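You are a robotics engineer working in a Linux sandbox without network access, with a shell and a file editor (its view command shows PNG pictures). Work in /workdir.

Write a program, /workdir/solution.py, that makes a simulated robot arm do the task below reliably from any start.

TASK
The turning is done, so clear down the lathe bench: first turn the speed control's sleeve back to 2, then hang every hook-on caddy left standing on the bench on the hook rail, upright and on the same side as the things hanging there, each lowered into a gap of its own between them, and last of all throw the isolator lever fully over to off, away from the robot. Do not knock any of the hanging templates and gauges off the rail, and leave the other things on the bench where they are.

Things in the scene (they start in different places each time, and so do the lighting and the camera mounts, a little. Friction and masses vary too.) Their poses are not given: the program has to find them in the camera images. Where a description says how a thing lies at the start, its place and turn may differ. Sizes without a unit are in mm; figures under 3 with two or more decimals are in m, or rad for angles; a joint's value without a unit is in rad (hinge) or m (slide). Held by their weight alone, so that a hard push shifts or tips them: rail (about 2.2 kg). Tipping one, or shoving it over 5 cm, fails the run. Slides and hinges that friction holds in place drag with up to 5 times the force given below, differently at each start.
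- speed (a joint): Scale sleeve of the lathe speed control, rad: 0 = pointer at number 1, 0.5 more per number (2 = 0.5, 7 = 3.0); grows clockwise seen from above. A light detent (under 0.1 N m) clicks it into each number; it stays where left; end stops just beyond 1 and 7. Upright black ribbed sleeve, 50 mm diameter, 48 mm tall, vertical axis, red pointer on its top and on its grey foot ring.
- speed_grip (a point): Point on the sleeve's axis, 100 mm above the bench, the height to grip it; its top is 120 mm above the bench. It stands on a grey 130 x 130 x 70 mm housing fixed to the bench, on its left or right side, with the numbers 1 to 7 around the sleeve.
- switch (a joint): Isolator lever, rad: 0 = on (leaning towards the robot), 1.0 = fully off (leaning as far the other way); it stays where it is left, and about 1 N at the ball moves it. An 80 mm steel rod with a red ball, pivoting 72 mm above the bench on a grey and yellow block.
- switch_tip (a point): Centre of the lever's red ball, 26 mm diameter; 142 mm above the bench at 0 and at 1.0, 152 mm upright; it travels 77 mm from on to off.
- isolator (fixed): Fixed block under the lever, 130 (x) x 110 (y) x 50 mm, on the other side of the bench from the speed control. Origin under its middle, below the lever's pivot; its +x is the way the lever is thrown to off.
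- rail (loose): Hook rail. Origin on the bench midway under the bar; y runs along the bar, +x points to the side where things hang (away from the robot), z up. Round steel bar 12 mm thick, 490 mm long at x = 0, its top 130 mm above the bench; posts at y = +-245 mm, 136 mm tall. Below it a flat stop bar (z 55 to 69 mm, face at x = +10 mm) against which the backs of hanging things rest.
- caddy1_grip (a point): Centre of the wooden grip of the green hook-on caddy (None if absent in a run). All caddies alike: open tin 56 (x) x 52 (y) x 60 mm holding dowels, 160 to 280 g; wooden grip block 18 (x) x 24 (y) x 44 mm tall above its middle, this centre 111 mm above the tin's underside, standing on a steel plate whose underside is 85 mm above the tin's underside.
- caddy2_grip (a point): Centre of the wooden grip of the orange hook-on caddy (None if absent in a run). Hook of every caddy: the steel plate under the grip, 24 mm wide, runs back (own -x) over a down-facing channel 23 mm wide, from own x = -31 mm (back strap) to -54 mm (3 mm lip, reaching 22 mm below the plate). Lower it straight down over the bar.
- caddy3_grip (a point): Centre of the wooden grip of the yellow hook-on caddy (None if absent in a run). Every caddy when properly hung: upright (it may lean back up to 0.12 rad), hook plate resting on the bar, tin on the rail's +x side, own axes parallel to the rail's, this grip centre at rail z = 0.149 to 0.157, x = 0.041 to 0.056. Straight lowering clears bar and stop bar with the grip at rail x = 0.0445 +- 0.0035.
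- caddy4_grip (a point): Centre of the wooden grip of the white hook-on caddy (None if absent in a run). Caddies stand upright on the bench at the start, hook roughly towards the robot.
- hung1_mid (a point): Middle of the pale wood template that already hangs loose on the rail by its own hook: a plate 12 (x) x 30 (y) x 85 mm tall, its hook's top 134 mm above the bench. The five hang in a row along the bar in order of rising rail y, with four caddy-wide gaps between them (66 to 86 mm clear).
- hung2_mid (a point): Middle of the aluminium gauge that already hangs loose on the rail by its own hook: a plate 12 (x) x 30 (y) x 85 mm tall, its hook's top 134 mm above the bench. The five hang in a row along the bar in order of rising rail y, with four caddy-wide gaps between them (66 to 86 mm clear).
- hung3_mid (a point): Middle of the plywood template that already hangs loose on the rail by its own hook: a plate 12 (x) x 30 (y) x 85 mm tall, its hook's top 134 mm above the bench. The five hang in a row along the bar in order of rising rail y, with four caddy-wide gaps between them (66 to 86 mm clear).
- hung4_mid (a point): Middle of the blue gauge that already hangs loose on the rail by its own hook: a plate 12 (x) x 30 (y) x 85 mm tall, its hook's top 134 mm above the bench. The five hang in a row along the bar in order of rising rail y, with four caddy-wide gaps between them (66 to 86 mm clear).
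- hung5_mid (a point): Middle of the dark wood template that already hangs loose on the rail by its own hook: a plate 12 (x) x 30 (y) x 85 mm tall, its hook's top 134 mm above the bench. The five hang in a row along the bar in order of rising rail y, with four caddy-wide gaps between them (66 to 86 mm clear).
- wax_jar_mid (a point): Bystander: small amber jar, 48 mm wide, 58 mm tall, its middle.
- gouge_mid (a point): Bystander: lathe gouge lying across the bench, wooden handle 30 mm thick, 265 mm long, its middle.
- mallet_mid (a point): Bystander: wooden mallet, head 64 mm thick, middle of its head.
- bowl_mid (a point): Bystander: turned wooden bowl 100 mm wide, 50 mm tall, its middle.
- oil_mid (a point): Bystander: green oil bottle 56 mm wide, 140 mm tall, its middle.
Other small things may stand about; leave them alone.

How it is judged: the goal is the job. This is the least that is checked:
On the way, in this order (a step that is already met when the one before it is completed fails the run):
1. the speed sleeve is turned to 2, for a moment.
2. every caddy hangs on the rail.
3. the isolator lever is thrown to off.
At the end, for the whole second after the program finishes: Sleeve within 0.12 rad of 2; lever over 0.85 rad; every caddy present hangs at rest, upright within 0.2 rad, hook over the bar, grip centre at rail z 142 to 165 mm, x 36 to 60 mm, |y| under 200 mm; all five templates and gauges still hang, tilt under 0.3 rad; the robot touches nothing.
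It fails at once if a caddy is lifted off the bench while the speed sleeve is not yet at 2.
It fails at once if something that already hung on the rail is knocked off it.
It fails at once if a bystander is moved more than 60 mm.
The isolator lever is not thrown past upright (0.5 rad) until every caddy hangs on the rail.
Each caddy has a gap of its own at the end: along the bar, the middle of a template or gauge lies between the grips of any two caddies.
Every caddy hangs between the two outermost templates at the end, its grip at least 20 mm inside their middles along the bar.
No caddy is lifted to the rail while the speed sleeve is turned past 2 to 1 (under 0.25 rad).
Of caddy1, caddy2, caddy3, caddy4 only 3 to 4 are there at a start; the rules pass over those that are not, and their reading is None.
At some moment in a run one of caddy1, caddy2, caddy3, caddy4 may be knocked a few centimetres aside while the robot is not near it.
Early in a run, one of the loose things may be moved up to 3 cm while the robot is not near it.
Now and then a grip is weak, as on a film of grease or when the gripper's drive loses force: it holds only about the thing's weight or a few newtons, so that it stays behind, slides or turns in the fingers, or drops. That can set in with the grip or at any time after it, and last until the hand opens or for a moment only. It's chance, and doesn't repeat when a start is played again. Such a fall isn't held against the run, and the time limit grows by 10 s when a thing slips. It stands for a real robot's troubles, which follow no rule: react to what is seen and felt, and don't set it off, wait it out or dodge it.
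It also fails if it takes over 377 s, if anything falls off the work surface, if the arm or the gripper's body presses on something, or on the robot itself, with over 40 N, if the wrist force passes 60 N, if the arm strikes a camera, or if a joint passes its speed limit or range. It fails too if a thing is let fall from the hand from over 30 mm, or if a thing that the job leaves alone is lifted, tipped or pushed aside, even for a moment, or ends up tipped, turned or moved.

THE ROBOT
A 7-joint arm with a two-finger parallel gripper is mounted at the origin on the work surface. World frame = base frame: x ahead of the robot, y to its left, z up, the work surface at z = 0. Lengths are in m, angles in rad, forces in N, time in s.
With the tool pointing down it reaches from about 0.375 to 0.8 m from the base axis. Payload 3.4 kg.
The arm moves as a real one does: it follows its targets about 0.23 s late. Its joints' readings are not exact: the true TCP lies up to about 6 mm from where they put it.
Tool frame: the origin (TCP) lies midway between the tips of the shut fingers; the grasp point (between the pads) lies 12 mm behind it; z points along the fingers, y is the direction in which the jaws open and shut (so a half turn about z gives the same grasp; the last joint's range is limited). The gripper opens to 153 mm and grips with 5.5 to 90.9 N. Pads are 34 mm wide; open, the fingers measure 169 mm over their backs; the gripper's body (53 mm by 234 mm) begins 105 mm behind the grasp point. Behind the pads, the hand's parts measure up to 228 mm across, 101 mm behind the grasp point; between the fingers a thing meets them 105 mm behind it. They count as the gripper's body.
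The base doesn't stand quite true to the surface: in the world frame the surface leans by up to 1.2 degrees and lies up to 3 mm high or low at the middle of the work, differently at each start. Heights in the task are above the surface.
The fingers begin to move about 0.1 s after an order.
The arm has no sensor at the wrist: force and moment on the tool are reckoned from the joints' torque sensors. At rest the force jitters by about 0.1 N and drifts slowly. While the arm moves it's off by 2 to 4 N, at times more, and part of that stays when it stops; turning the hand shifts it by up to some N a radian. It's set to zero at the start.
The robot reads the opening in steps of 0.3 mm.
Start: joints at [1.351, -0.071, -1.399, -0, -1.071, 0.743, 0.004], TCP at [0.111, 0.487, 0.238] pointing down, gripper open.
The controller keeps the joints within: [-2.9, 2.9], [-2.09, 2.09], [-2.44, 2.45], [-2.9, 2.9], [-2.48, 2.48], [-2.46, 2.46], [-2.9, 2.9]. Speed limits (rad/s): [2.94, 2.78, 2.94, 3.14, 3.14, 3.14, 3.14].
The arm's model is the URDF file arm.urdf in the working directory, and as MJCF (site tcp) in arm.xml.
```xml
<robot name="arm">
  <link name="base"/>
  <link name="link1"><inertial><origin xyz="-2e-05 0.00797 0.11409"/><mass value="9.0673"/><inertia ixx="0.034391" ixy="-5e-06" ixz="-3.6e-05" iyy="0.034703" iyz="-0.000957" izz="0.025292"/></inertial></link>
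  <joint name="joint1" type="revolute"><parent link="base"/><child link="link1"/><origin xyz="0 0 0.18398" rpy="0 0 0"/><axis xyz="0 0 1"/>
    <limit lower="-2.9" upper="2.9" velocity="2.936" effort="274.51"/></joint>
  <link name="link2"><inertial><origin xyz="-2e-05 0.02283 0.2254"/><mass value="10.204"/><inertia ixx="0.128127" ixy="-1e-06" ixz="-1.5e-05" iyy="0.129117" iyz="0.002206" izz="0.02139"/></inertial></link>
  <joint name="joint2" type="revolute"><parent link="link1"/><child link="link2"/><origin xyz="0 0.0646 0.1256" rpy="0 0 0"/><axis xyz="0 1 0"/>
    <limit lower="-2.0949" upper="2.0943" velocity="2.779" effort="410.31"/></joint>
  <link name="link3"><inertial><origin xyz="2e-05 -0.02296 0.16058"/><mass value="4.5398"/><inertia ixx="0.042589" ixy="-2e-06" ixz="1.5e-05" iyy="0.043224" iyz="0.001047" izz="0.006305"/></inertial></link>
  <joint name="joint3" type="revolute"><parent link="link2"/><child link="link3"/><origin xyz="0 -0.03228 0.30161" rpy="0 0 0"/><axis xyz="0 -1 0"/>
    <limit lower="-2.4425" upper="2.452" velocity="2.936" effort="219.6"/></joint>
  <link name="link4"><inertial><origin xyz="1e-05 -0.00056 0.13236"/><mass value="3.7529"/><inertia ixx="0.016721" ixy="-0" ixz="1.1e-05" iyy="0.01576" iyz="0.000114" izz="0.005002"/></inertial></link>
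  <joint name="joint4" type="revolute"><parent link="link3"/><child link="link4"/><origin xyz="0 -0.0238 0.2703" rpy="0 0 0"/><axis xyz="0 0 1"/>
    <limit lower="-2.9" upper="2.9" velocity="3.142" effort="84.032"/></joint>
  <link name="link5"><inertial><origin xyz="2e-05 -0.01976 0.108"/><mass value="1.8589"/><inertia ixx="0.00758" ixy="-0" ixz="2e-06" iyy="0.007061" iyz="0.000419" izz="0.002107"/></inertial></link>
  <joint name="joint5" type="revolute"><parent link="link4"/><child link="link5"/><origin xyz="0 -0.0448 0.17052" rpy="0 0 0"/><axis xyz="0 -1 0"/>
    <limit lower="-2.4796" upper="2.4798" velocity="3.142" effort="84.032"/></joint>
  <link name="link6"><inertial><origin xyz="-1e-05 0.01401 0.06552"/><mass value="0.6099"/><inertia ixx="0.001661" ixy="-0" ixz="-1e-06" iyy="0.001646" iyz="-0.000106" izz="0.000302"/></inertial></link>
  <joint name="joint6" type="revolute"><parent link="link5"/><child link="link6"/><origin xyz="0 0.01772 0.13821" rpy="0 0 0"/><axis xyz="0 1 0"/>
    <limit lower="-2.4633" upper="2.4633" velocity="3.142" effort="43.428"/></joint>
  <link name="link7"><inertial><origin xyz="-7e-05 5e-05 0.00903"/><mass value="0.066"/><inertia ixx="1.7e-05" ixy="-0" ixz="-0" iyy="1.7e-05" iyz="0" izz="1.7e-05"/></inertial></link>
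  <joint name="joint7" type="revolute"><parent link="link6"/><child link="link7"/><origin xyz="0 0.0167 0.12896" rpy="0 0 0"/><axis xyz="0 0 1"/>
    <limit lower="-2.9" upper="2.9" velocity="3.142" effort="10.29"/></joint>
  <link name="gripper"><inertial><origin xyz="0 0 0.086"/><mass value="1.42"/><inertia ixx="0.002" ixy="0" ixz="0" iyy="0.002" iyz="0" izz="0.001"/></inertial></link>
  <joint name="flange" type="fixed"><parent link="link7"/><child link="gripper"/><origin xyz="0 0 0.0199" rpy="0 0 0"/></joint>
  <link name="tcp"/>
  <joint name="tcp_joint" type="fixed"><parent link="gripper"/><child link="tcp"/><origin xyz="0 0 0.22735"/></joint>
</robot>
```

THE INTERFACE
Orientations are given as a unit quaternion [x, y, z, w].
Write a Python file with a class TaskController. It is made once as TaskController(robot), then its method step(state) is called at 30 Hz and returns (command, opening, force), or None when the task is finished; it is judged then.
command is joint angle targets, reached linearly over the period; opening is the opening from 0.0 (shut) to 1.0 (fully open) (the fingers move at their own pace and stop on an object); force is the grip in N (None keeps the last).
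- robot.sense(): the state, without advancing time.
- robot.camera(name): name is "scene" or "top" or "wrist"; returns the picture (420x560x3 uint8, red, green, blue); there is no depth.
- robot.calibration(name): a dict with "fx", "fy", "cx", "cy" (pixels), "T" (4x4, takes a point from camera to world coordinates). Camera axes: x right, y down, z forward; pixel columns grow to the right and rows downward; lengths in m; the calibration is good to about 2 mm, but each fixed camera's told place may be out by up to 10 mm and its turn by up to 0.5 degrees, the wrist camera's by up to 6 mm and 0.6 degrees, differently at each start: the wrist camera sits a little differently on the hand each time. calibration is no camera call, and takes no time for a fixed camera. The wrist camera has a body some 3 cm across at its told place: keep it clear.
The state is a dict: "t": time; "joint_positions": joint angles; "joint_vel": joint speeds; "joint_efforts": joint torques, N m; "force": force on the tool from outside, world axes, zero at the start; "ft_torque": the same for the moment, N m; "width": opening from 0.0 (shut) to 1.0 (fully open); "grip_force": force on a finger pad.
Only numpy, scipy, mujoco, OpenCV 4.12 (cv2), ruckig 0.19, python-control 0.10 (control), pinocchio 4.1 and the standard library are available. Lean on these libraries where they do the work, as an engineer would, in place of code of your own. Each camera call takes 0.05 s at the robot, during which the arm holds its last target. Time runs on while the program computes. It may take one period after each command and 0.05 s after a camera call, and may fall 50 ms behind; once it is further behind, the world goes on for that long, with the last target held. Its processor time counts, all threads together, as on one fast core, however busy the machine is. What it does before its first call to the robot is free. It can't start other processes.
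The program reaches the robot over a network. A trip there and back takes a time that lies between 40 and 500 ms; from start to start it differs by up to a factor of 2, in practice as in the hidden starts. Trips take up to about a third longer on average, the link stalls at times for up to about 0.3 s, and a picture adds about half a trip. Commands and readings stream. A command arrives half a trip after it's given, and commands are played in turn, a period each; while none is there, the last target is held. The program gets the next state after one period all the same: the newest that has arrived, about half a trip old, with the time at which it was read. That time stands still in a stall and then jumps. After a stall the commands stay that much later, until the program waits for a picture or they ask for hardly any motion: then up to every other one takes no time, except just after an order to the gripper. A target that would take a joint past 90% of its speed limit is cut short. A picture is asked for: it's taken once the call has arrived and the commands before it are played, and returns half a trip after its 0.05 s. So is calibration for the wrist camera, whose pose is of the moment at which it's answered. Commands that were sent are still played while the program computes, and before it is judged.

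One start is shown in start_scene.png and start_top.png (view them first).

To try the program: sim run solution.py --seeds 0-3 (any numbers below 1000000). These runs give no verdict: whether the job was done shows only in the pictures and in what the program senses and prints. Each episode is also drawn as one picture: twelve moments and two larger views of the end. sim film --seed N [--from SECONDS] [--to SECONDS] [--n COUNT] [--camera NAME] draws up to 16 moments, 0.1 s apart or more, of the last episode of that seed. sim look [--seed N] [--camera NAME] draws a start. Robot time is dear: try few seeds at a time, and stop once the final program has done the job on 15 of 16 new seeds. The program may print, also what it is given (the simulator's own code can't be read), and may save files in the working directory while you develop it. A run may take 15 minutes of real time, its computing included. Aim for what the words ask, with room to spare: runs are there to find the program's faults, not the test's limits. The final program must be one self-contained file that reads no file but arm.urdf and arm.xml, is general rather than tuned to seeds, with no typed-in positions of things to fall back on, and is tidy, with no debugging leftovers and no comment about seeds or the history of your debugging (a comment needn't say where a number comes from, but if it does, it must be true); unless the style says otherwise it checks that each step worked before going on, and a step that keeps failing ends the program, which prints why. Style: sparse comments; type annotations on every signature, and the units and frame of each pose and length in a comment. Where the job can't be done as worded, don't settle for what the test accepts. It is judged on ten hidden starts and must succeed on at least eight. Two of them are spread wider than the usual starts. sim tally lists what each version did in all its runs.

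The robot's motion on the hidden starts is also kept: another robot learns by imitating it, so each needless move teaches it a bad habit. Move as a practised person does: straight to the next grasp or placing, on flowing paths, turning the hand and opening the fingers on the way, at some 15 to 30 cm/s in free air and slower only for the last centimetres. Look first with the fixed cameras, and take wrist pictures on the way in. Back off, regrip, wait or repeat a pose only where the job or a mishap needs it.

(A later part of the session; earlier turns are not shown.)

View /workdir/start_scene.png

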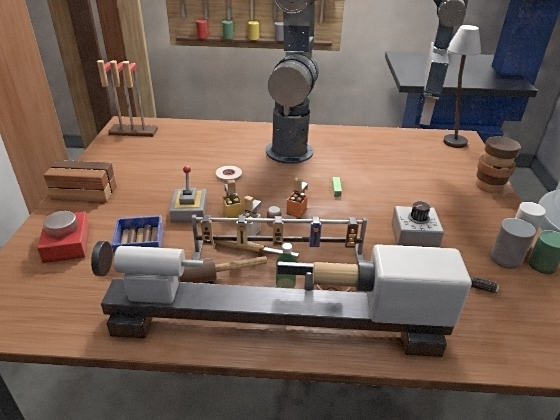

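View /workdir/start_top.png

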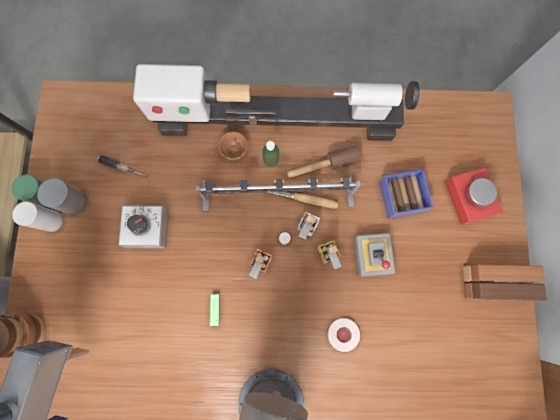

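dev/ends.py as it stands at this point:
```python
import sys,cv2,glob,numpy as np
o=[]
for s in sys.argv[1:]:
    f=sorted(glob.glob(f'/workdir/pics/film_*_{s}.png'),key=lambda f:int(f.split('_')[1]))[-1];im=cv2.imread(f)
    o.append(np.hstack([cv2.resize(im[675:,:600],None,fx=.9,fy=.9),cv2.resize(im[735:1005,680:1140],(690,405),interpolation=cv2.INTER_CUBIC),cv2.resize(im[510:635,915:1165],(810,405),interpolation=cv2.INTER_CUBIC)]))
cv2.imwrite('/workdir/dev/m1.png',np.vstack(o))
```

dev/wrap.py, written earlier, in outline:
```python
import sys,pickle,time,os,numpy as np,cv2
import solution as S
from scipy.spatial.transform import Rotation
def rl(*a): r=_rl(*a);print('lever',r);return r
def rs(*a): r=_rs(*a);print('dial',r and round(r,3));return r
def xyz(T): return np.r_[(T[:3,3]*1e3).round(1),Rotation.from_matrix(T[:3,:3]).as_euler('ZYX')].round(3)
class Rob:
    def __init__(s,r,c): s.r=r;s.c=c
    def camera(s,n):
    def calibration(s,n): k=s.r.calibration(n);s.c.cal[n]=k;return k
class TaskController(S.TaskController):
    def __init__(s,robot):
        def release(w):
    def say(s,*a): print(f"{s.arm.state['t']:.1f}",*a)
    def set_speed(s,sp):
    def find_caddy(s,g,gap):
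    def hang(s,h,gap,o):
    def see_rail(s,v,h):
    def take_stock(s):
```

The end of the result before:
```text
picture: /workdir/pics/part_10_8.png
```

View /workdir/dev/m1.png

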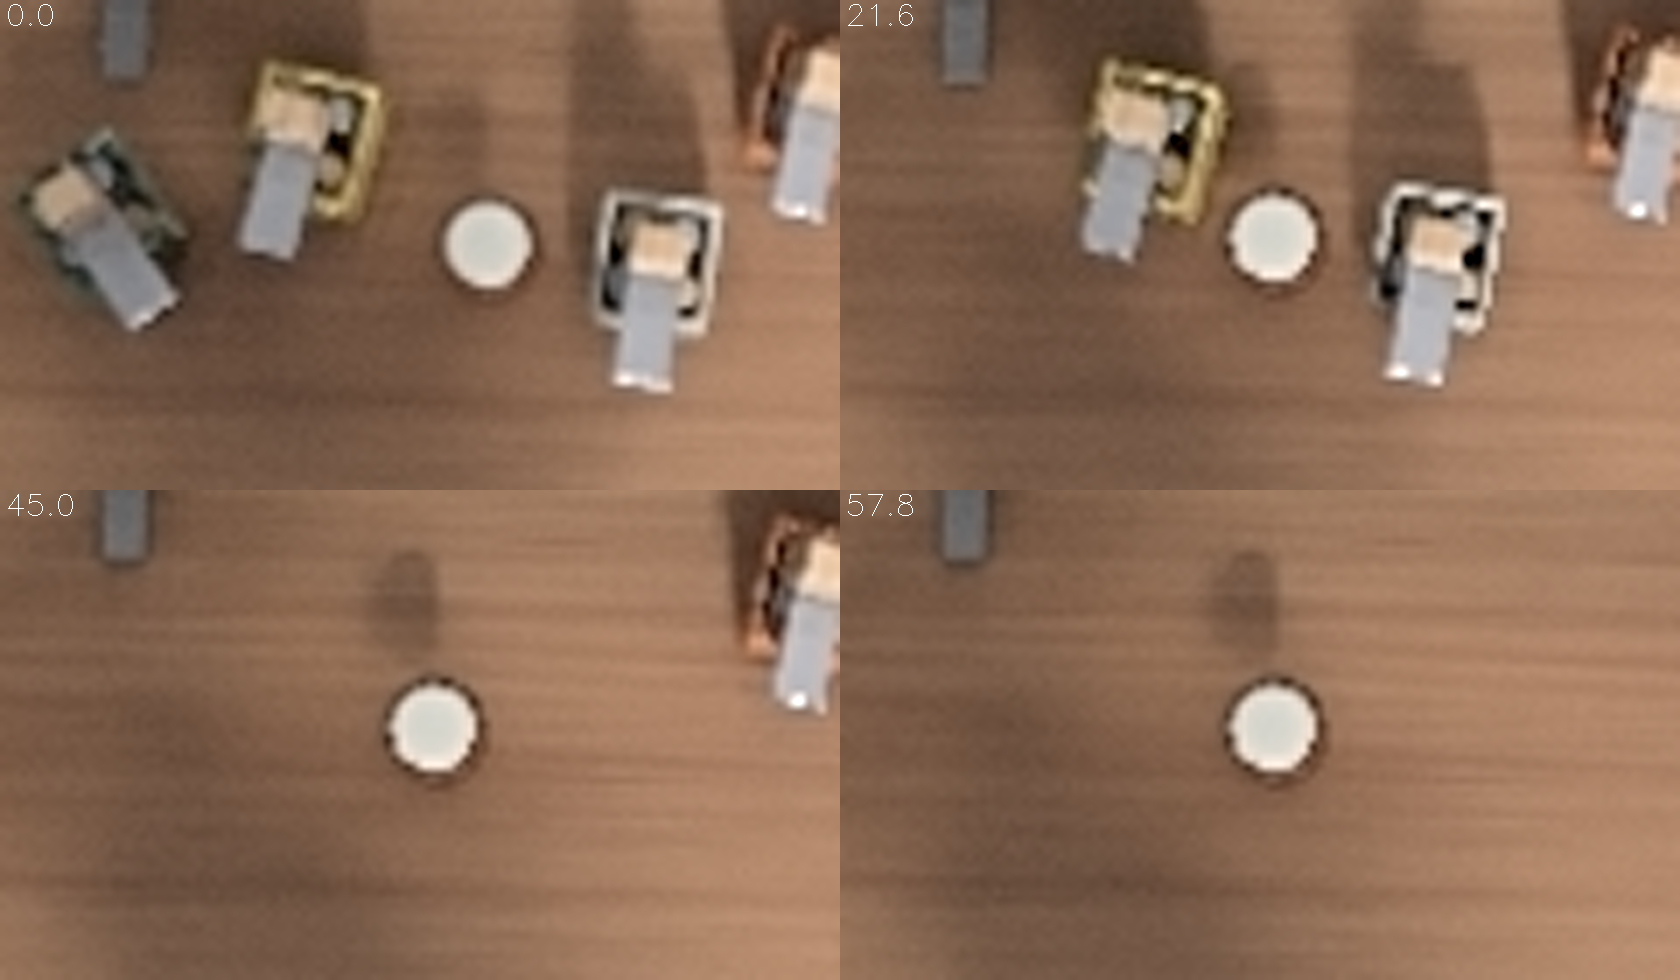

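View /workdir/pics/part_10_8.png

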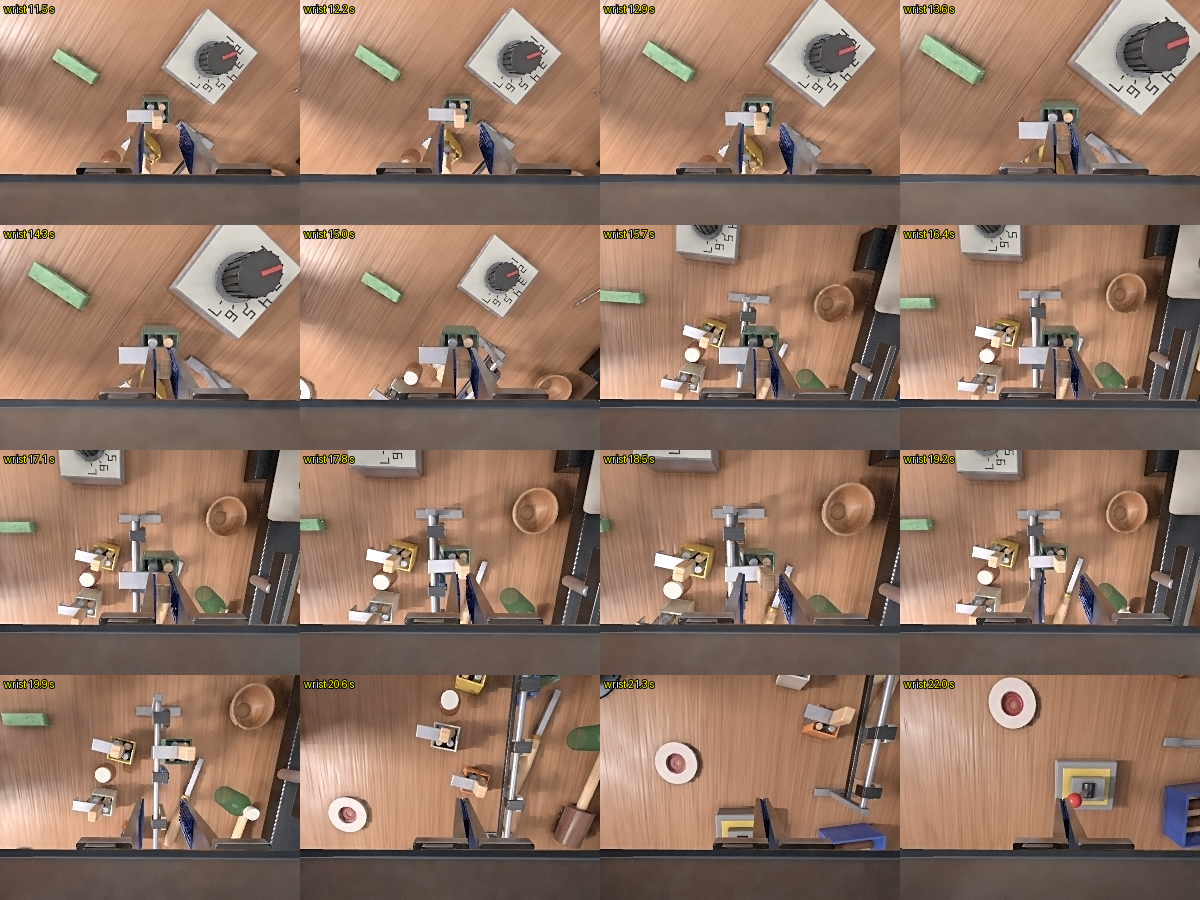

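```bash
cd /workdir && sim run solution.py --seeds 204-207; sim tally | tail -1; python dev/ends.py 204 205 206 207
```

View /workdir/dev/m1.png

```text
seed 204: ran (49.95 s, 1.53 s of it while the program computed)
  peaks (forces smoothed over 0.04 s; joint_speed as a share of its limit): {'wrist_N': 21.76, 'joint_speed': 0.5}
  printed:
    A caddy caught on the way down.
    Done: speed at 2, caddies hung, isolator off.
seed 205: ran (61.83 s, 1.57 s of it while the program computed)
  peaks (forces smoothed over 0.04 s; joint_speed as a share of its limit): {'wrist_N': 12.75, 'joint_speed': 0.49}
  printed:
    Done: speed at 2, caddies hung, isolator off.
seed 206: ran (63.85 s, 1.72 s of it while the program computed)
  peaks (forces smoothed over 0.04 s; joint_speed as a share of its limit): {'wrist_N': 20.05, 'joint_speed': 0.5}
  printed:
    A caddy caught on the way down.
    Done: speed at 2, caddies hung, isolator off.
seed 207: ran (54.53 s, 1.32 s of it while the program computed)
  peaks (forces smoothed over 0.04 s; joint_speed as a share of its limit): {'wrist_N': 12.32, 'joint_speed': 0.5}
  printed:
    A caddy slipped as it was lifted.
    Done: speed at 2, caddies hung, isolator off.
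seed 204 drawn, picture: /workdir/pics/film_28_204.png
seed 205 drawn, picture: /workdir/pics/film_28_205.png
seed 206 drawn, picture: /workdir/pics/film_28_206.png
seed 207 drawn, picture: /workdir/pics/film_28_207.png
4 run
version 8, solution.py as it stands: 8 runs, on seeds 200-207; peak wrist force 52 N, highest fall 27 mm, largest shift of a thing to be left alone 3 mm
```

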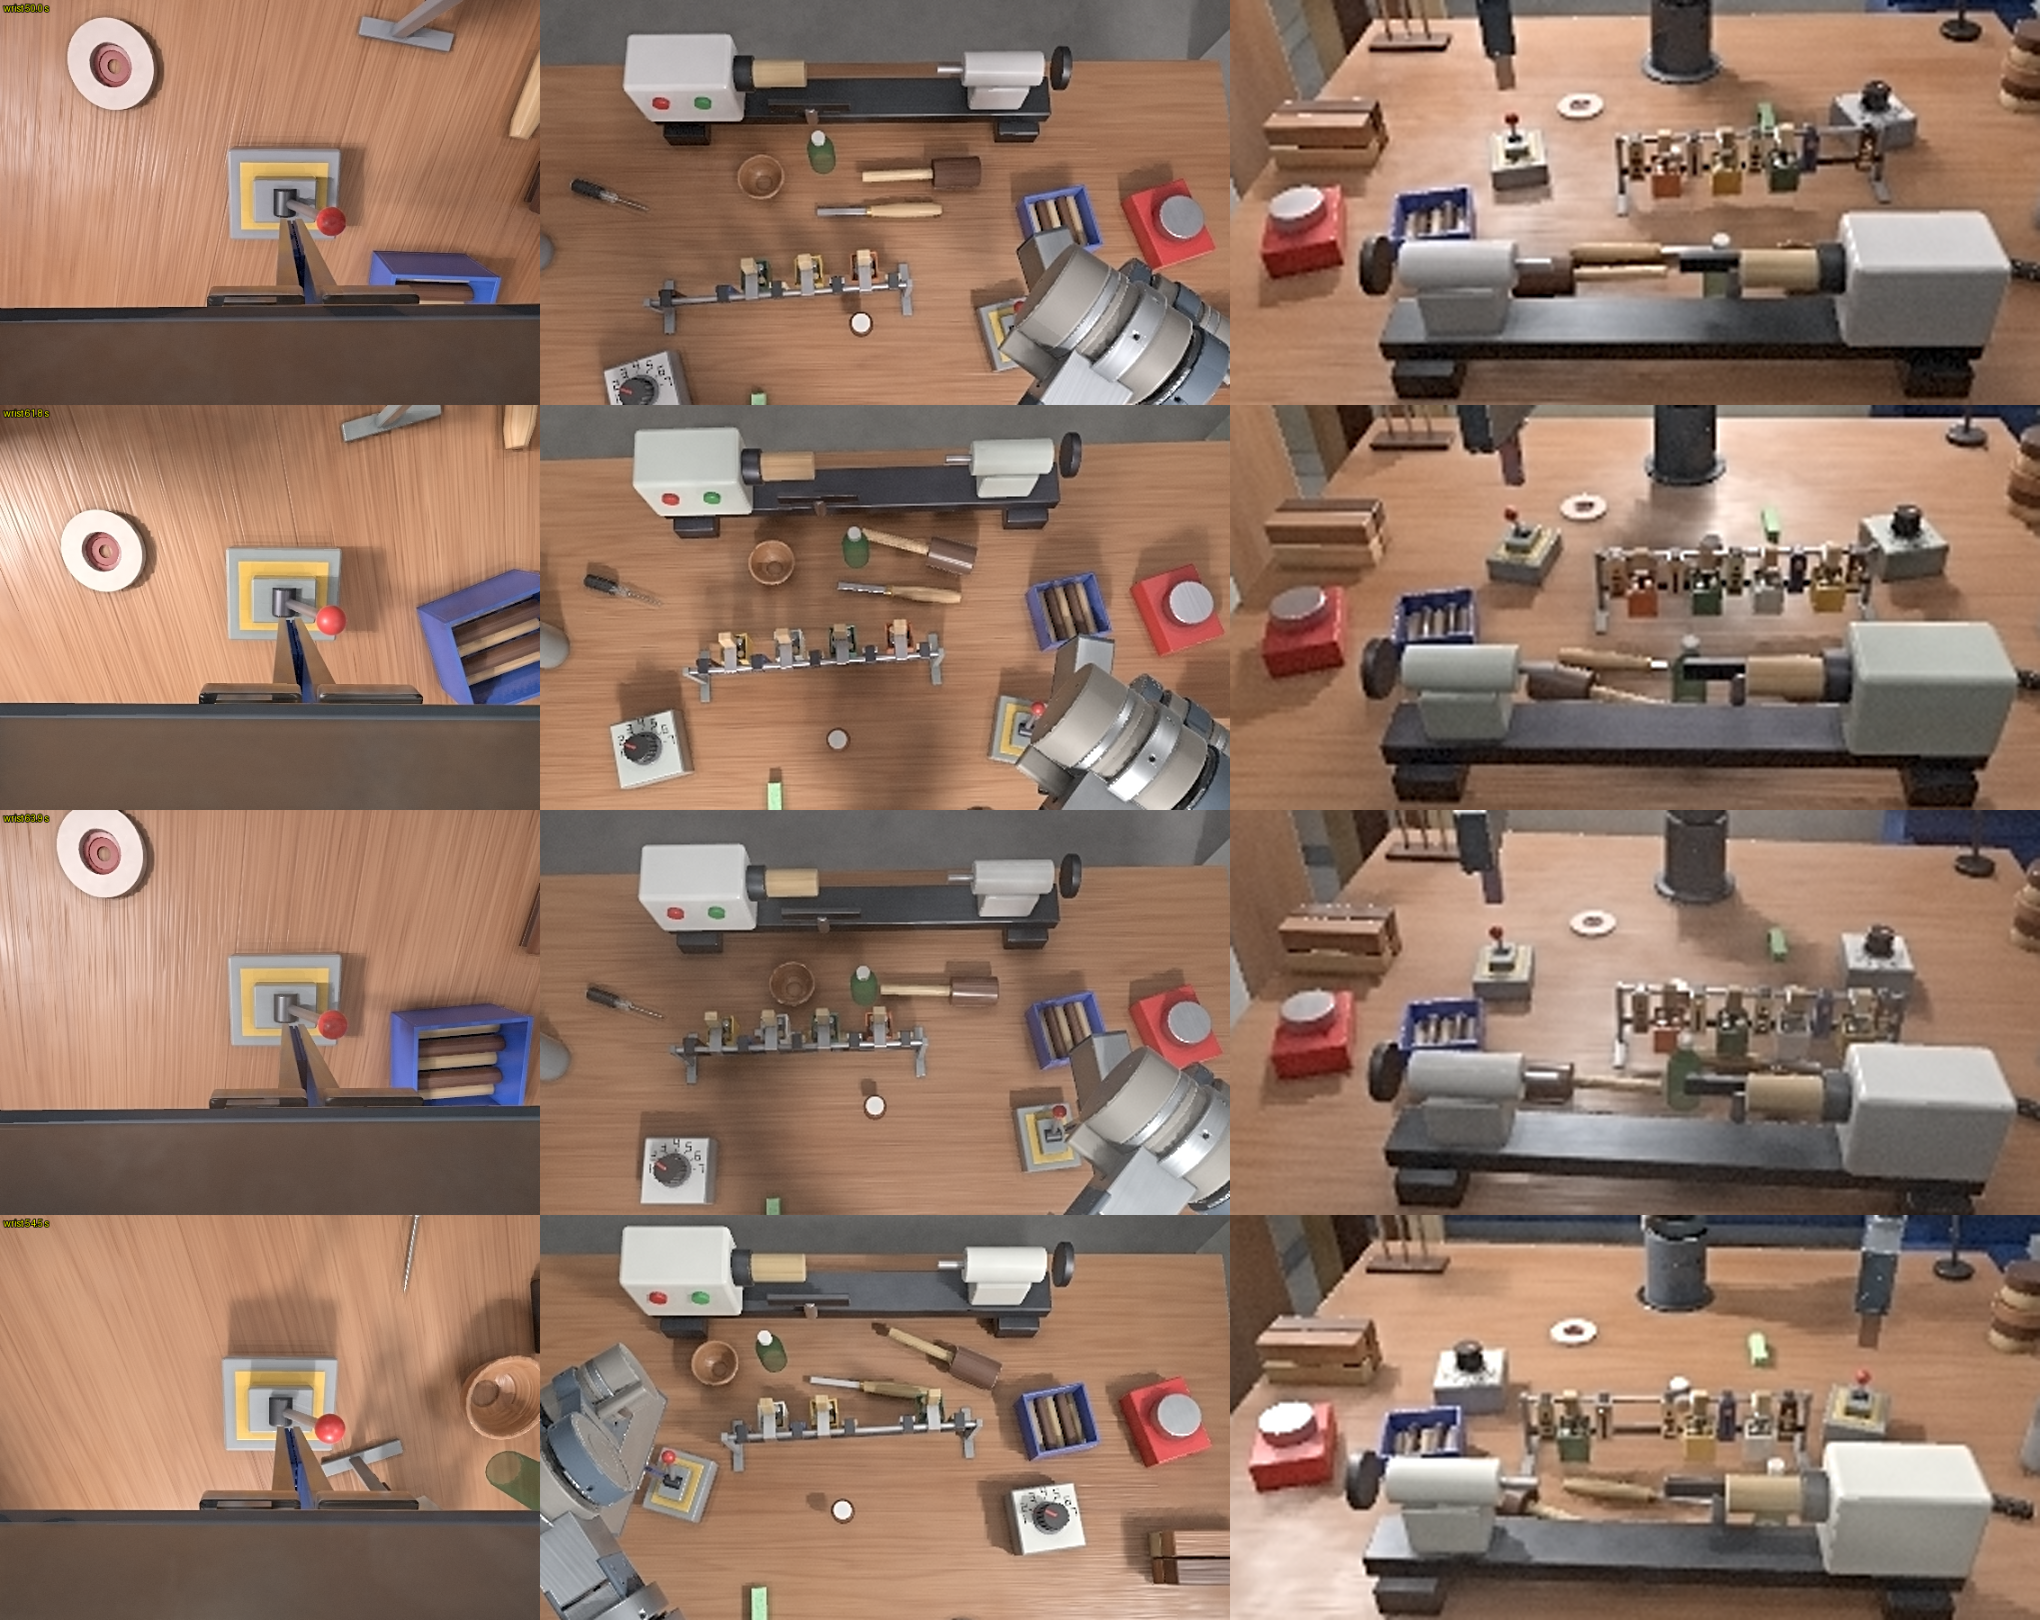

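```bash
cd /workdir && sim film --seed 204 --from 14 --to 44 --n 16 --camera wrist; sim film --seed 206 --from 14 --to 57 --n 16 --camera wrist
```

View /workdir/pics/part_11_204.png

View /workdir/pics/part_12_206.png

```text
picture: /workdir/pics/part_11_204.png
picture: /workdir/pics/part_12_206.png
```

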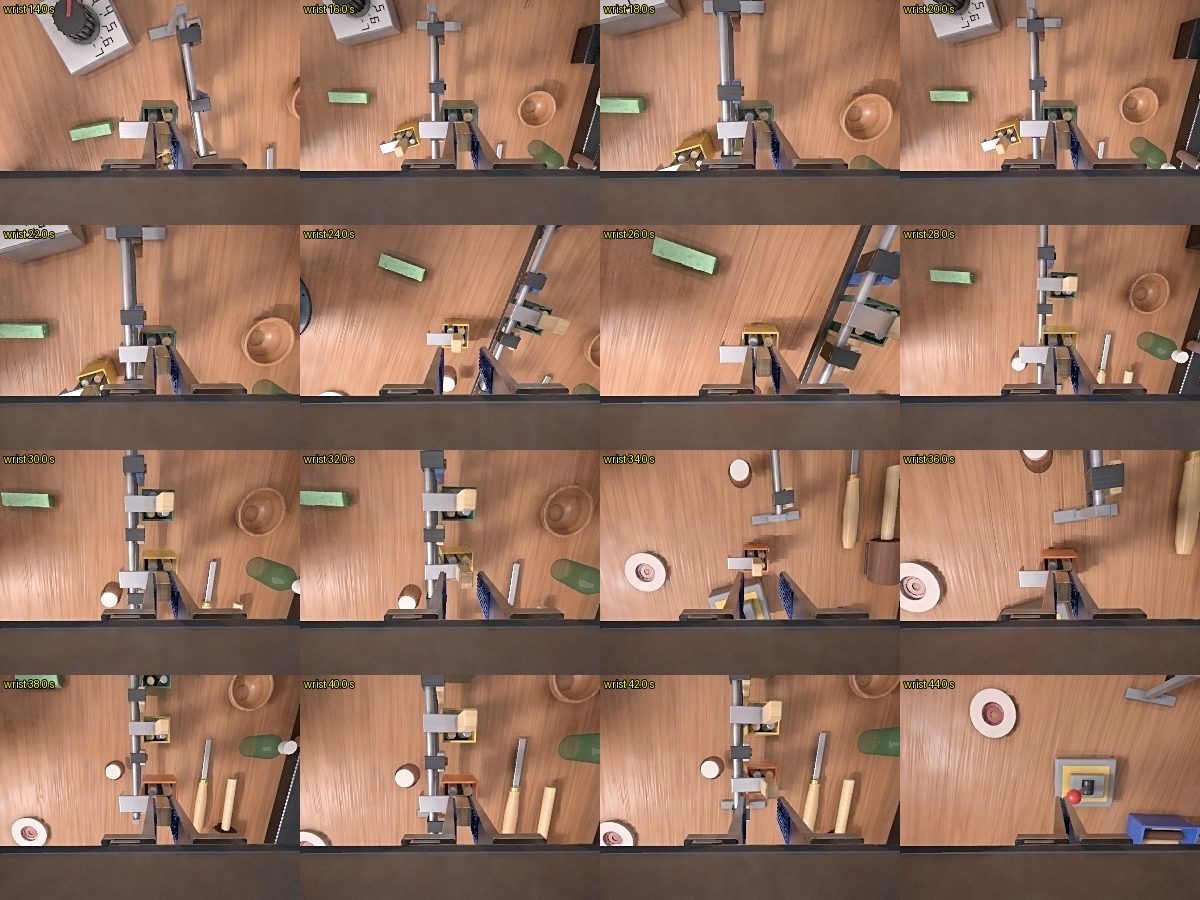

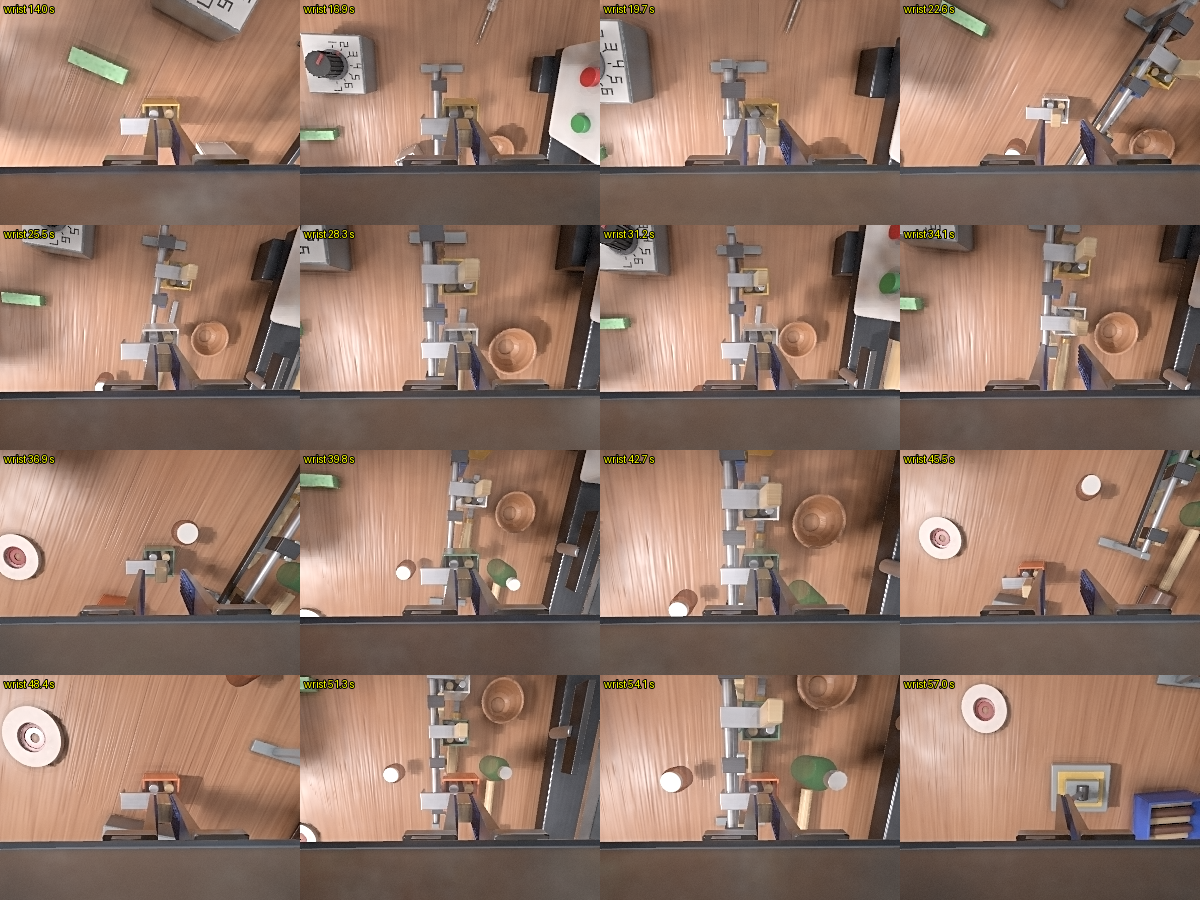

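```bash
cd /workdir && sim film --seed 204 --from 16.5 --to 19.5 --n 16 --camera wrist; sim film --seed 206 --from 27 --to 30.5 --n 16 --camera wrist; python - <<'E'
import cv2,numpy as np
for f,o in(('part_13_204','m1'),('part_14_206','m2')):
    im=cv2.imread(f'/workdir/pics/{f}.png');T=[]
    for r in range(4):
        row=[]
        for c in range(4):
            t=im[r*225:(r+1)*225,c*300:(c+1)*300];z=cv2.resize(t[70:170,100:210],None,fx=4,fy=4,interpolation=cv2.INTER_CUBIC);z[:14,:70]=t[:14,:70];row.append(z)
        T.append(np.hstack(row))
    cv2.imwrite(f'/workdir/dev/{o}.png',np.vstack(T))
E
```

View /workdir/dev/m1.png

View /workdir/dev/m2.png

```text
picture: /workdir/pics/part_13_204.png
picture: /workdir/pics/part_14_206.png
```

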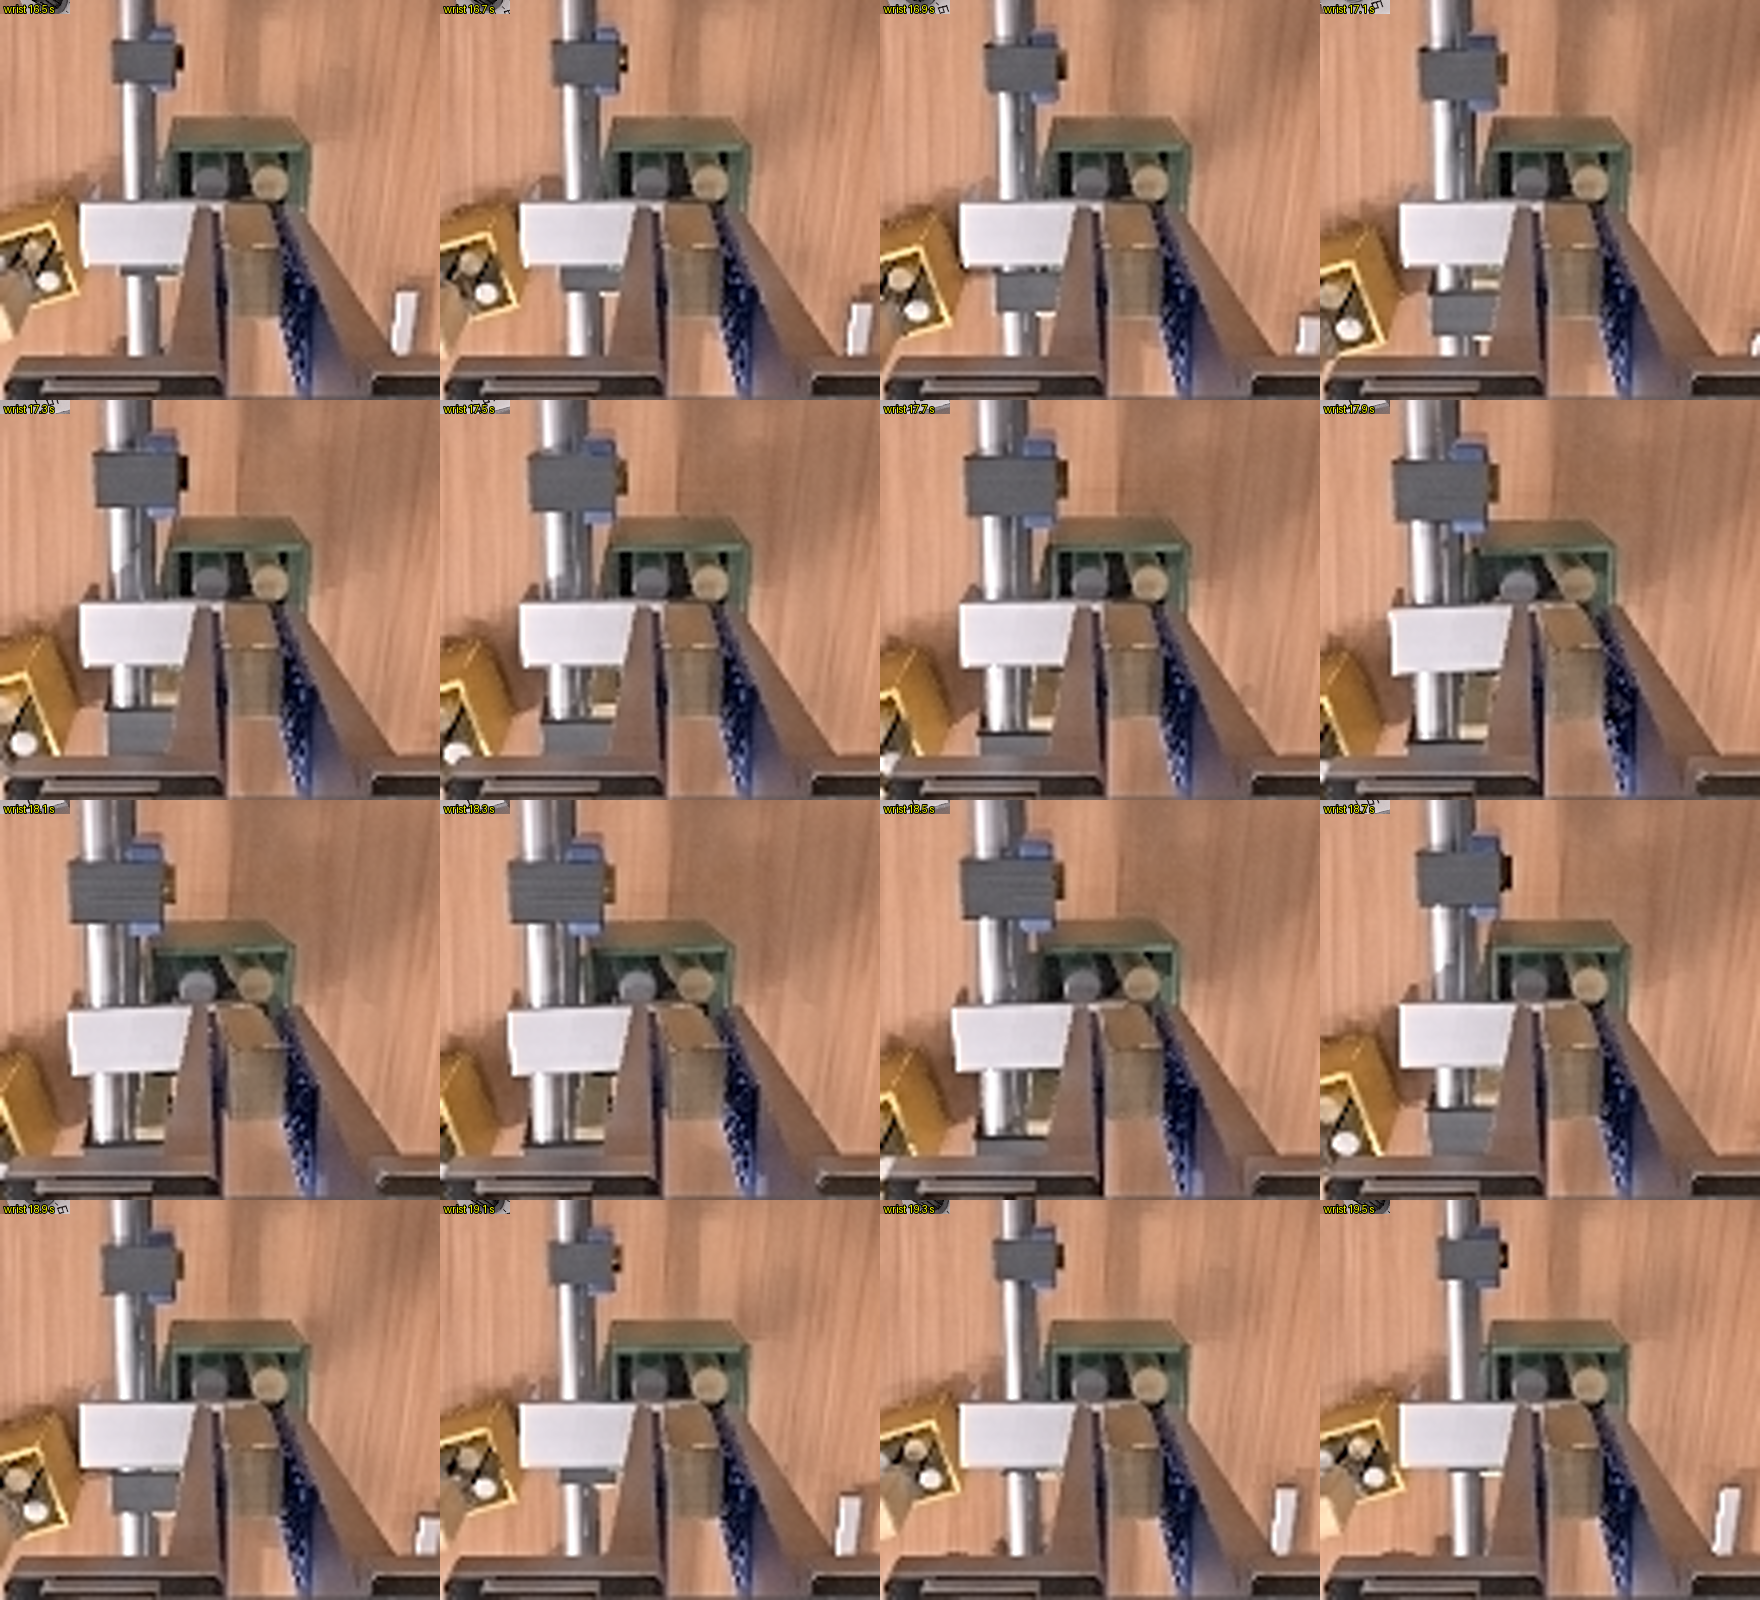

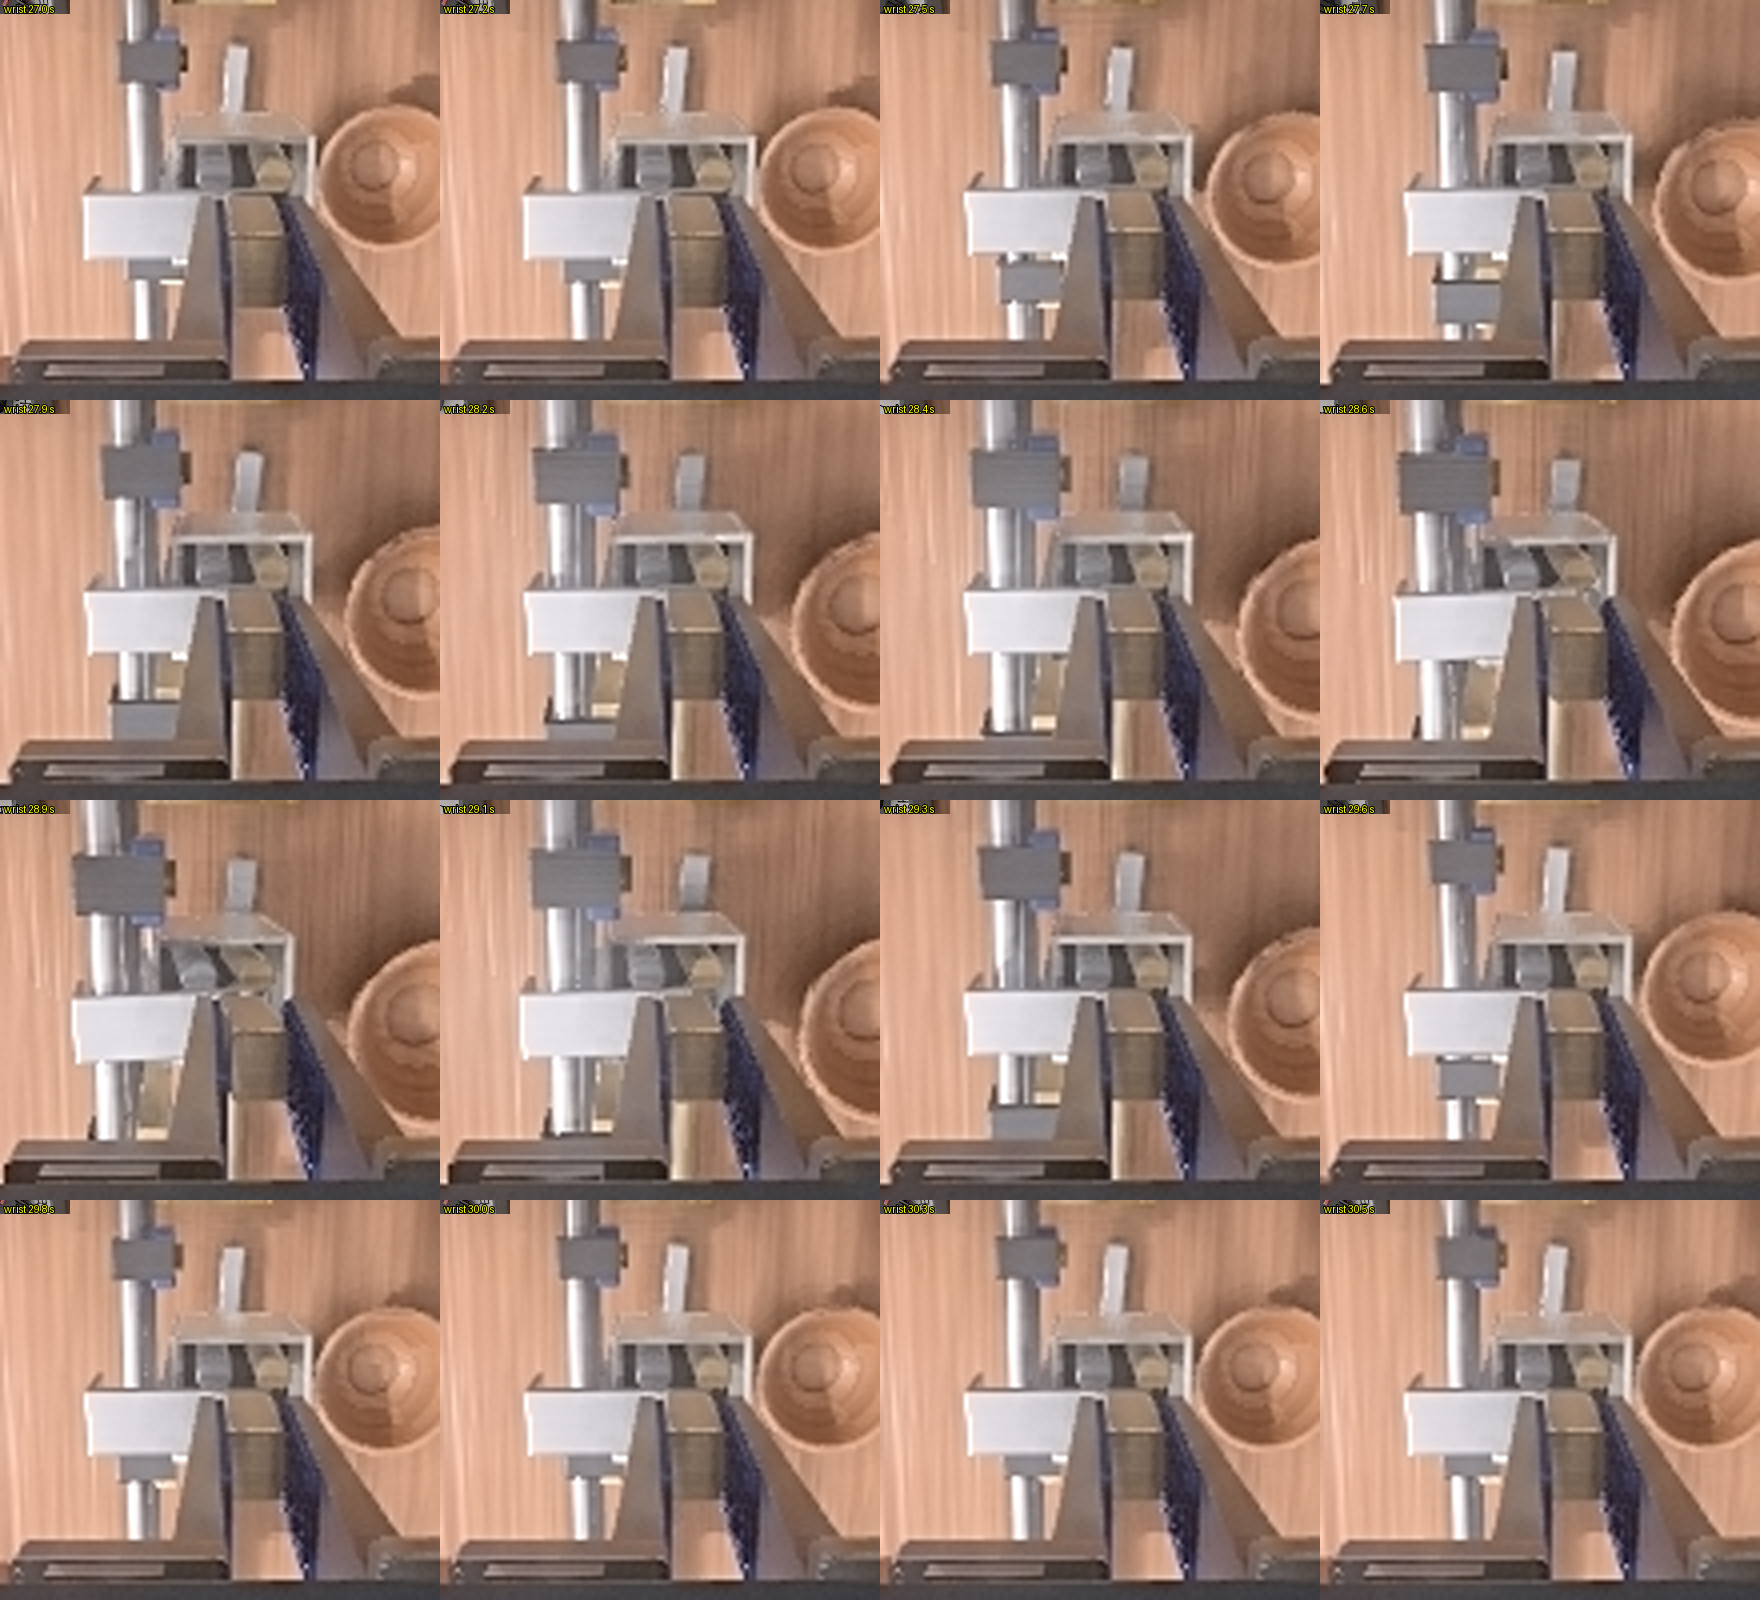

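```bash
cd /workdir && for p in "204 24" "206 35"; do set -- $p; cat > dev/cut$1.py <<E
import sys
sys.path.insert(0,'/workdir/dev');sys.path.insert(0,'/workdir')
import wrap as W, solution as S
class TaskController(W.TaskController):
    def run(s):
        for _ in super().run():
            if s.arm.state['t']>$2: raise S.Failure('cut')
            yield
    def lower(s,gap,goal):
        s.say('goal',goal);return (yield from super().lower(gap,goal))
E
sim run dev/cut$1.py --seeds $1 > dev/o$1.txt & done; wait; cat dev/o204.txt dev/o206.txt | cut -c1-220
```

```text
seed 204: ran (25.51 s, 0.7 s of it while the program computed)
  peaks (forces smoothed over 0.04 s; joint_speed as a share of its limit): {'wrist_N': 19.17, 'joint_speed': 0.5}
  printed:
    dial 2.494
    dial 2.494
    dial 0.512
    8.6 speed 2.49 [329.8   392.8    -2.9     0.293   0.001  -0.001] [-0.005  0.004]
    11.3 found [437.9   219.8    -0.114] -> [438.8   214.4     2.4    -0.162  -0.007  -0.   ]
    15.6  inhand [-0.5    1.3    1.     0.    -0.001  0.003] rail [507.2   126.3     0.4     0.052   0.01   -0.   ] [-216.  -109.     3.   104.1  211.1] {}
    15.6 goal [ 0.549  0.181  0.145  1.623 -0.001 -0.029]
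    18.2 hang 2 True room 177.4
    20.5 found [434.7    92.8     0.369] -> [434.5    87.7     2.      0.345  -0.008  -0.006]
    Stopped: cut.
    /workdir/dev/data/run_2343728011.pkl
seed 204 drawn, picture: /workdir/pics/film_30_204.png
1 run
seed 206: ran (36.56 s, 0.94 s of it while the program computed)
  peaks (forces smoothed over 0.04 s; joint_speed as a share of its limit): {'wrist_N': 14.7, 'joint_speed': 0.5}
  printed:
    dial 2.448
    dial 2.487
    dial 0.505
    9.1 speed 2.45 [380.2   367.4   -12.9    -0.025  -0.003  -0.002] [0.005 0.   ]
    12.0 found [404.3   153.8     0.464] -> [405.9   146.9    -4.6     0.437  -0.013  -0.008]
    16.9  inhand [-0.3    0.2   -1.4   -0.001 -0.002 -0.013] rail [612.6   124.9    -6.9     0.001  -0.004   0.   ] [-207.  -108.     3.   107.   205.5] {'oil bottle': array([ 0.142, -0.129])}
    16.9 goal [ 0.654  0.28   0.14   1.574  0.013 -0.042]
    19.5 hang 3 True room 179.5
    22.0 found [534.4   121.6     0.522] -> [534.8   111.1    -2.1     0.466  -0.012  -0.01 ]
    26.4  inhand [-0.2    0.4   -1.    -0.003 -0.002 -0.011] rail [613.6   124.9    -6.4     0.006  -0.003   0.   ] [-207.  -108.     3.   101.9  206.2] {'oil bottle': array([ 0.142, -0.129])}
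    26.4 goal [ 0.655  0.176  0.14   1.581  0.012 -0.041]
    28.9 hang 2 True room 141.3
    32.0 found [483.    -90.5     0.449] -> [ 480.5   -100.      -1.3      0.436   -0.003   -0.015]
    Stopped: cut.
    /workdir/dev/data/run_2358690443.pkl
seed 206 drawn, picture: /workdir/pics/film_29_206.png
1 run
```

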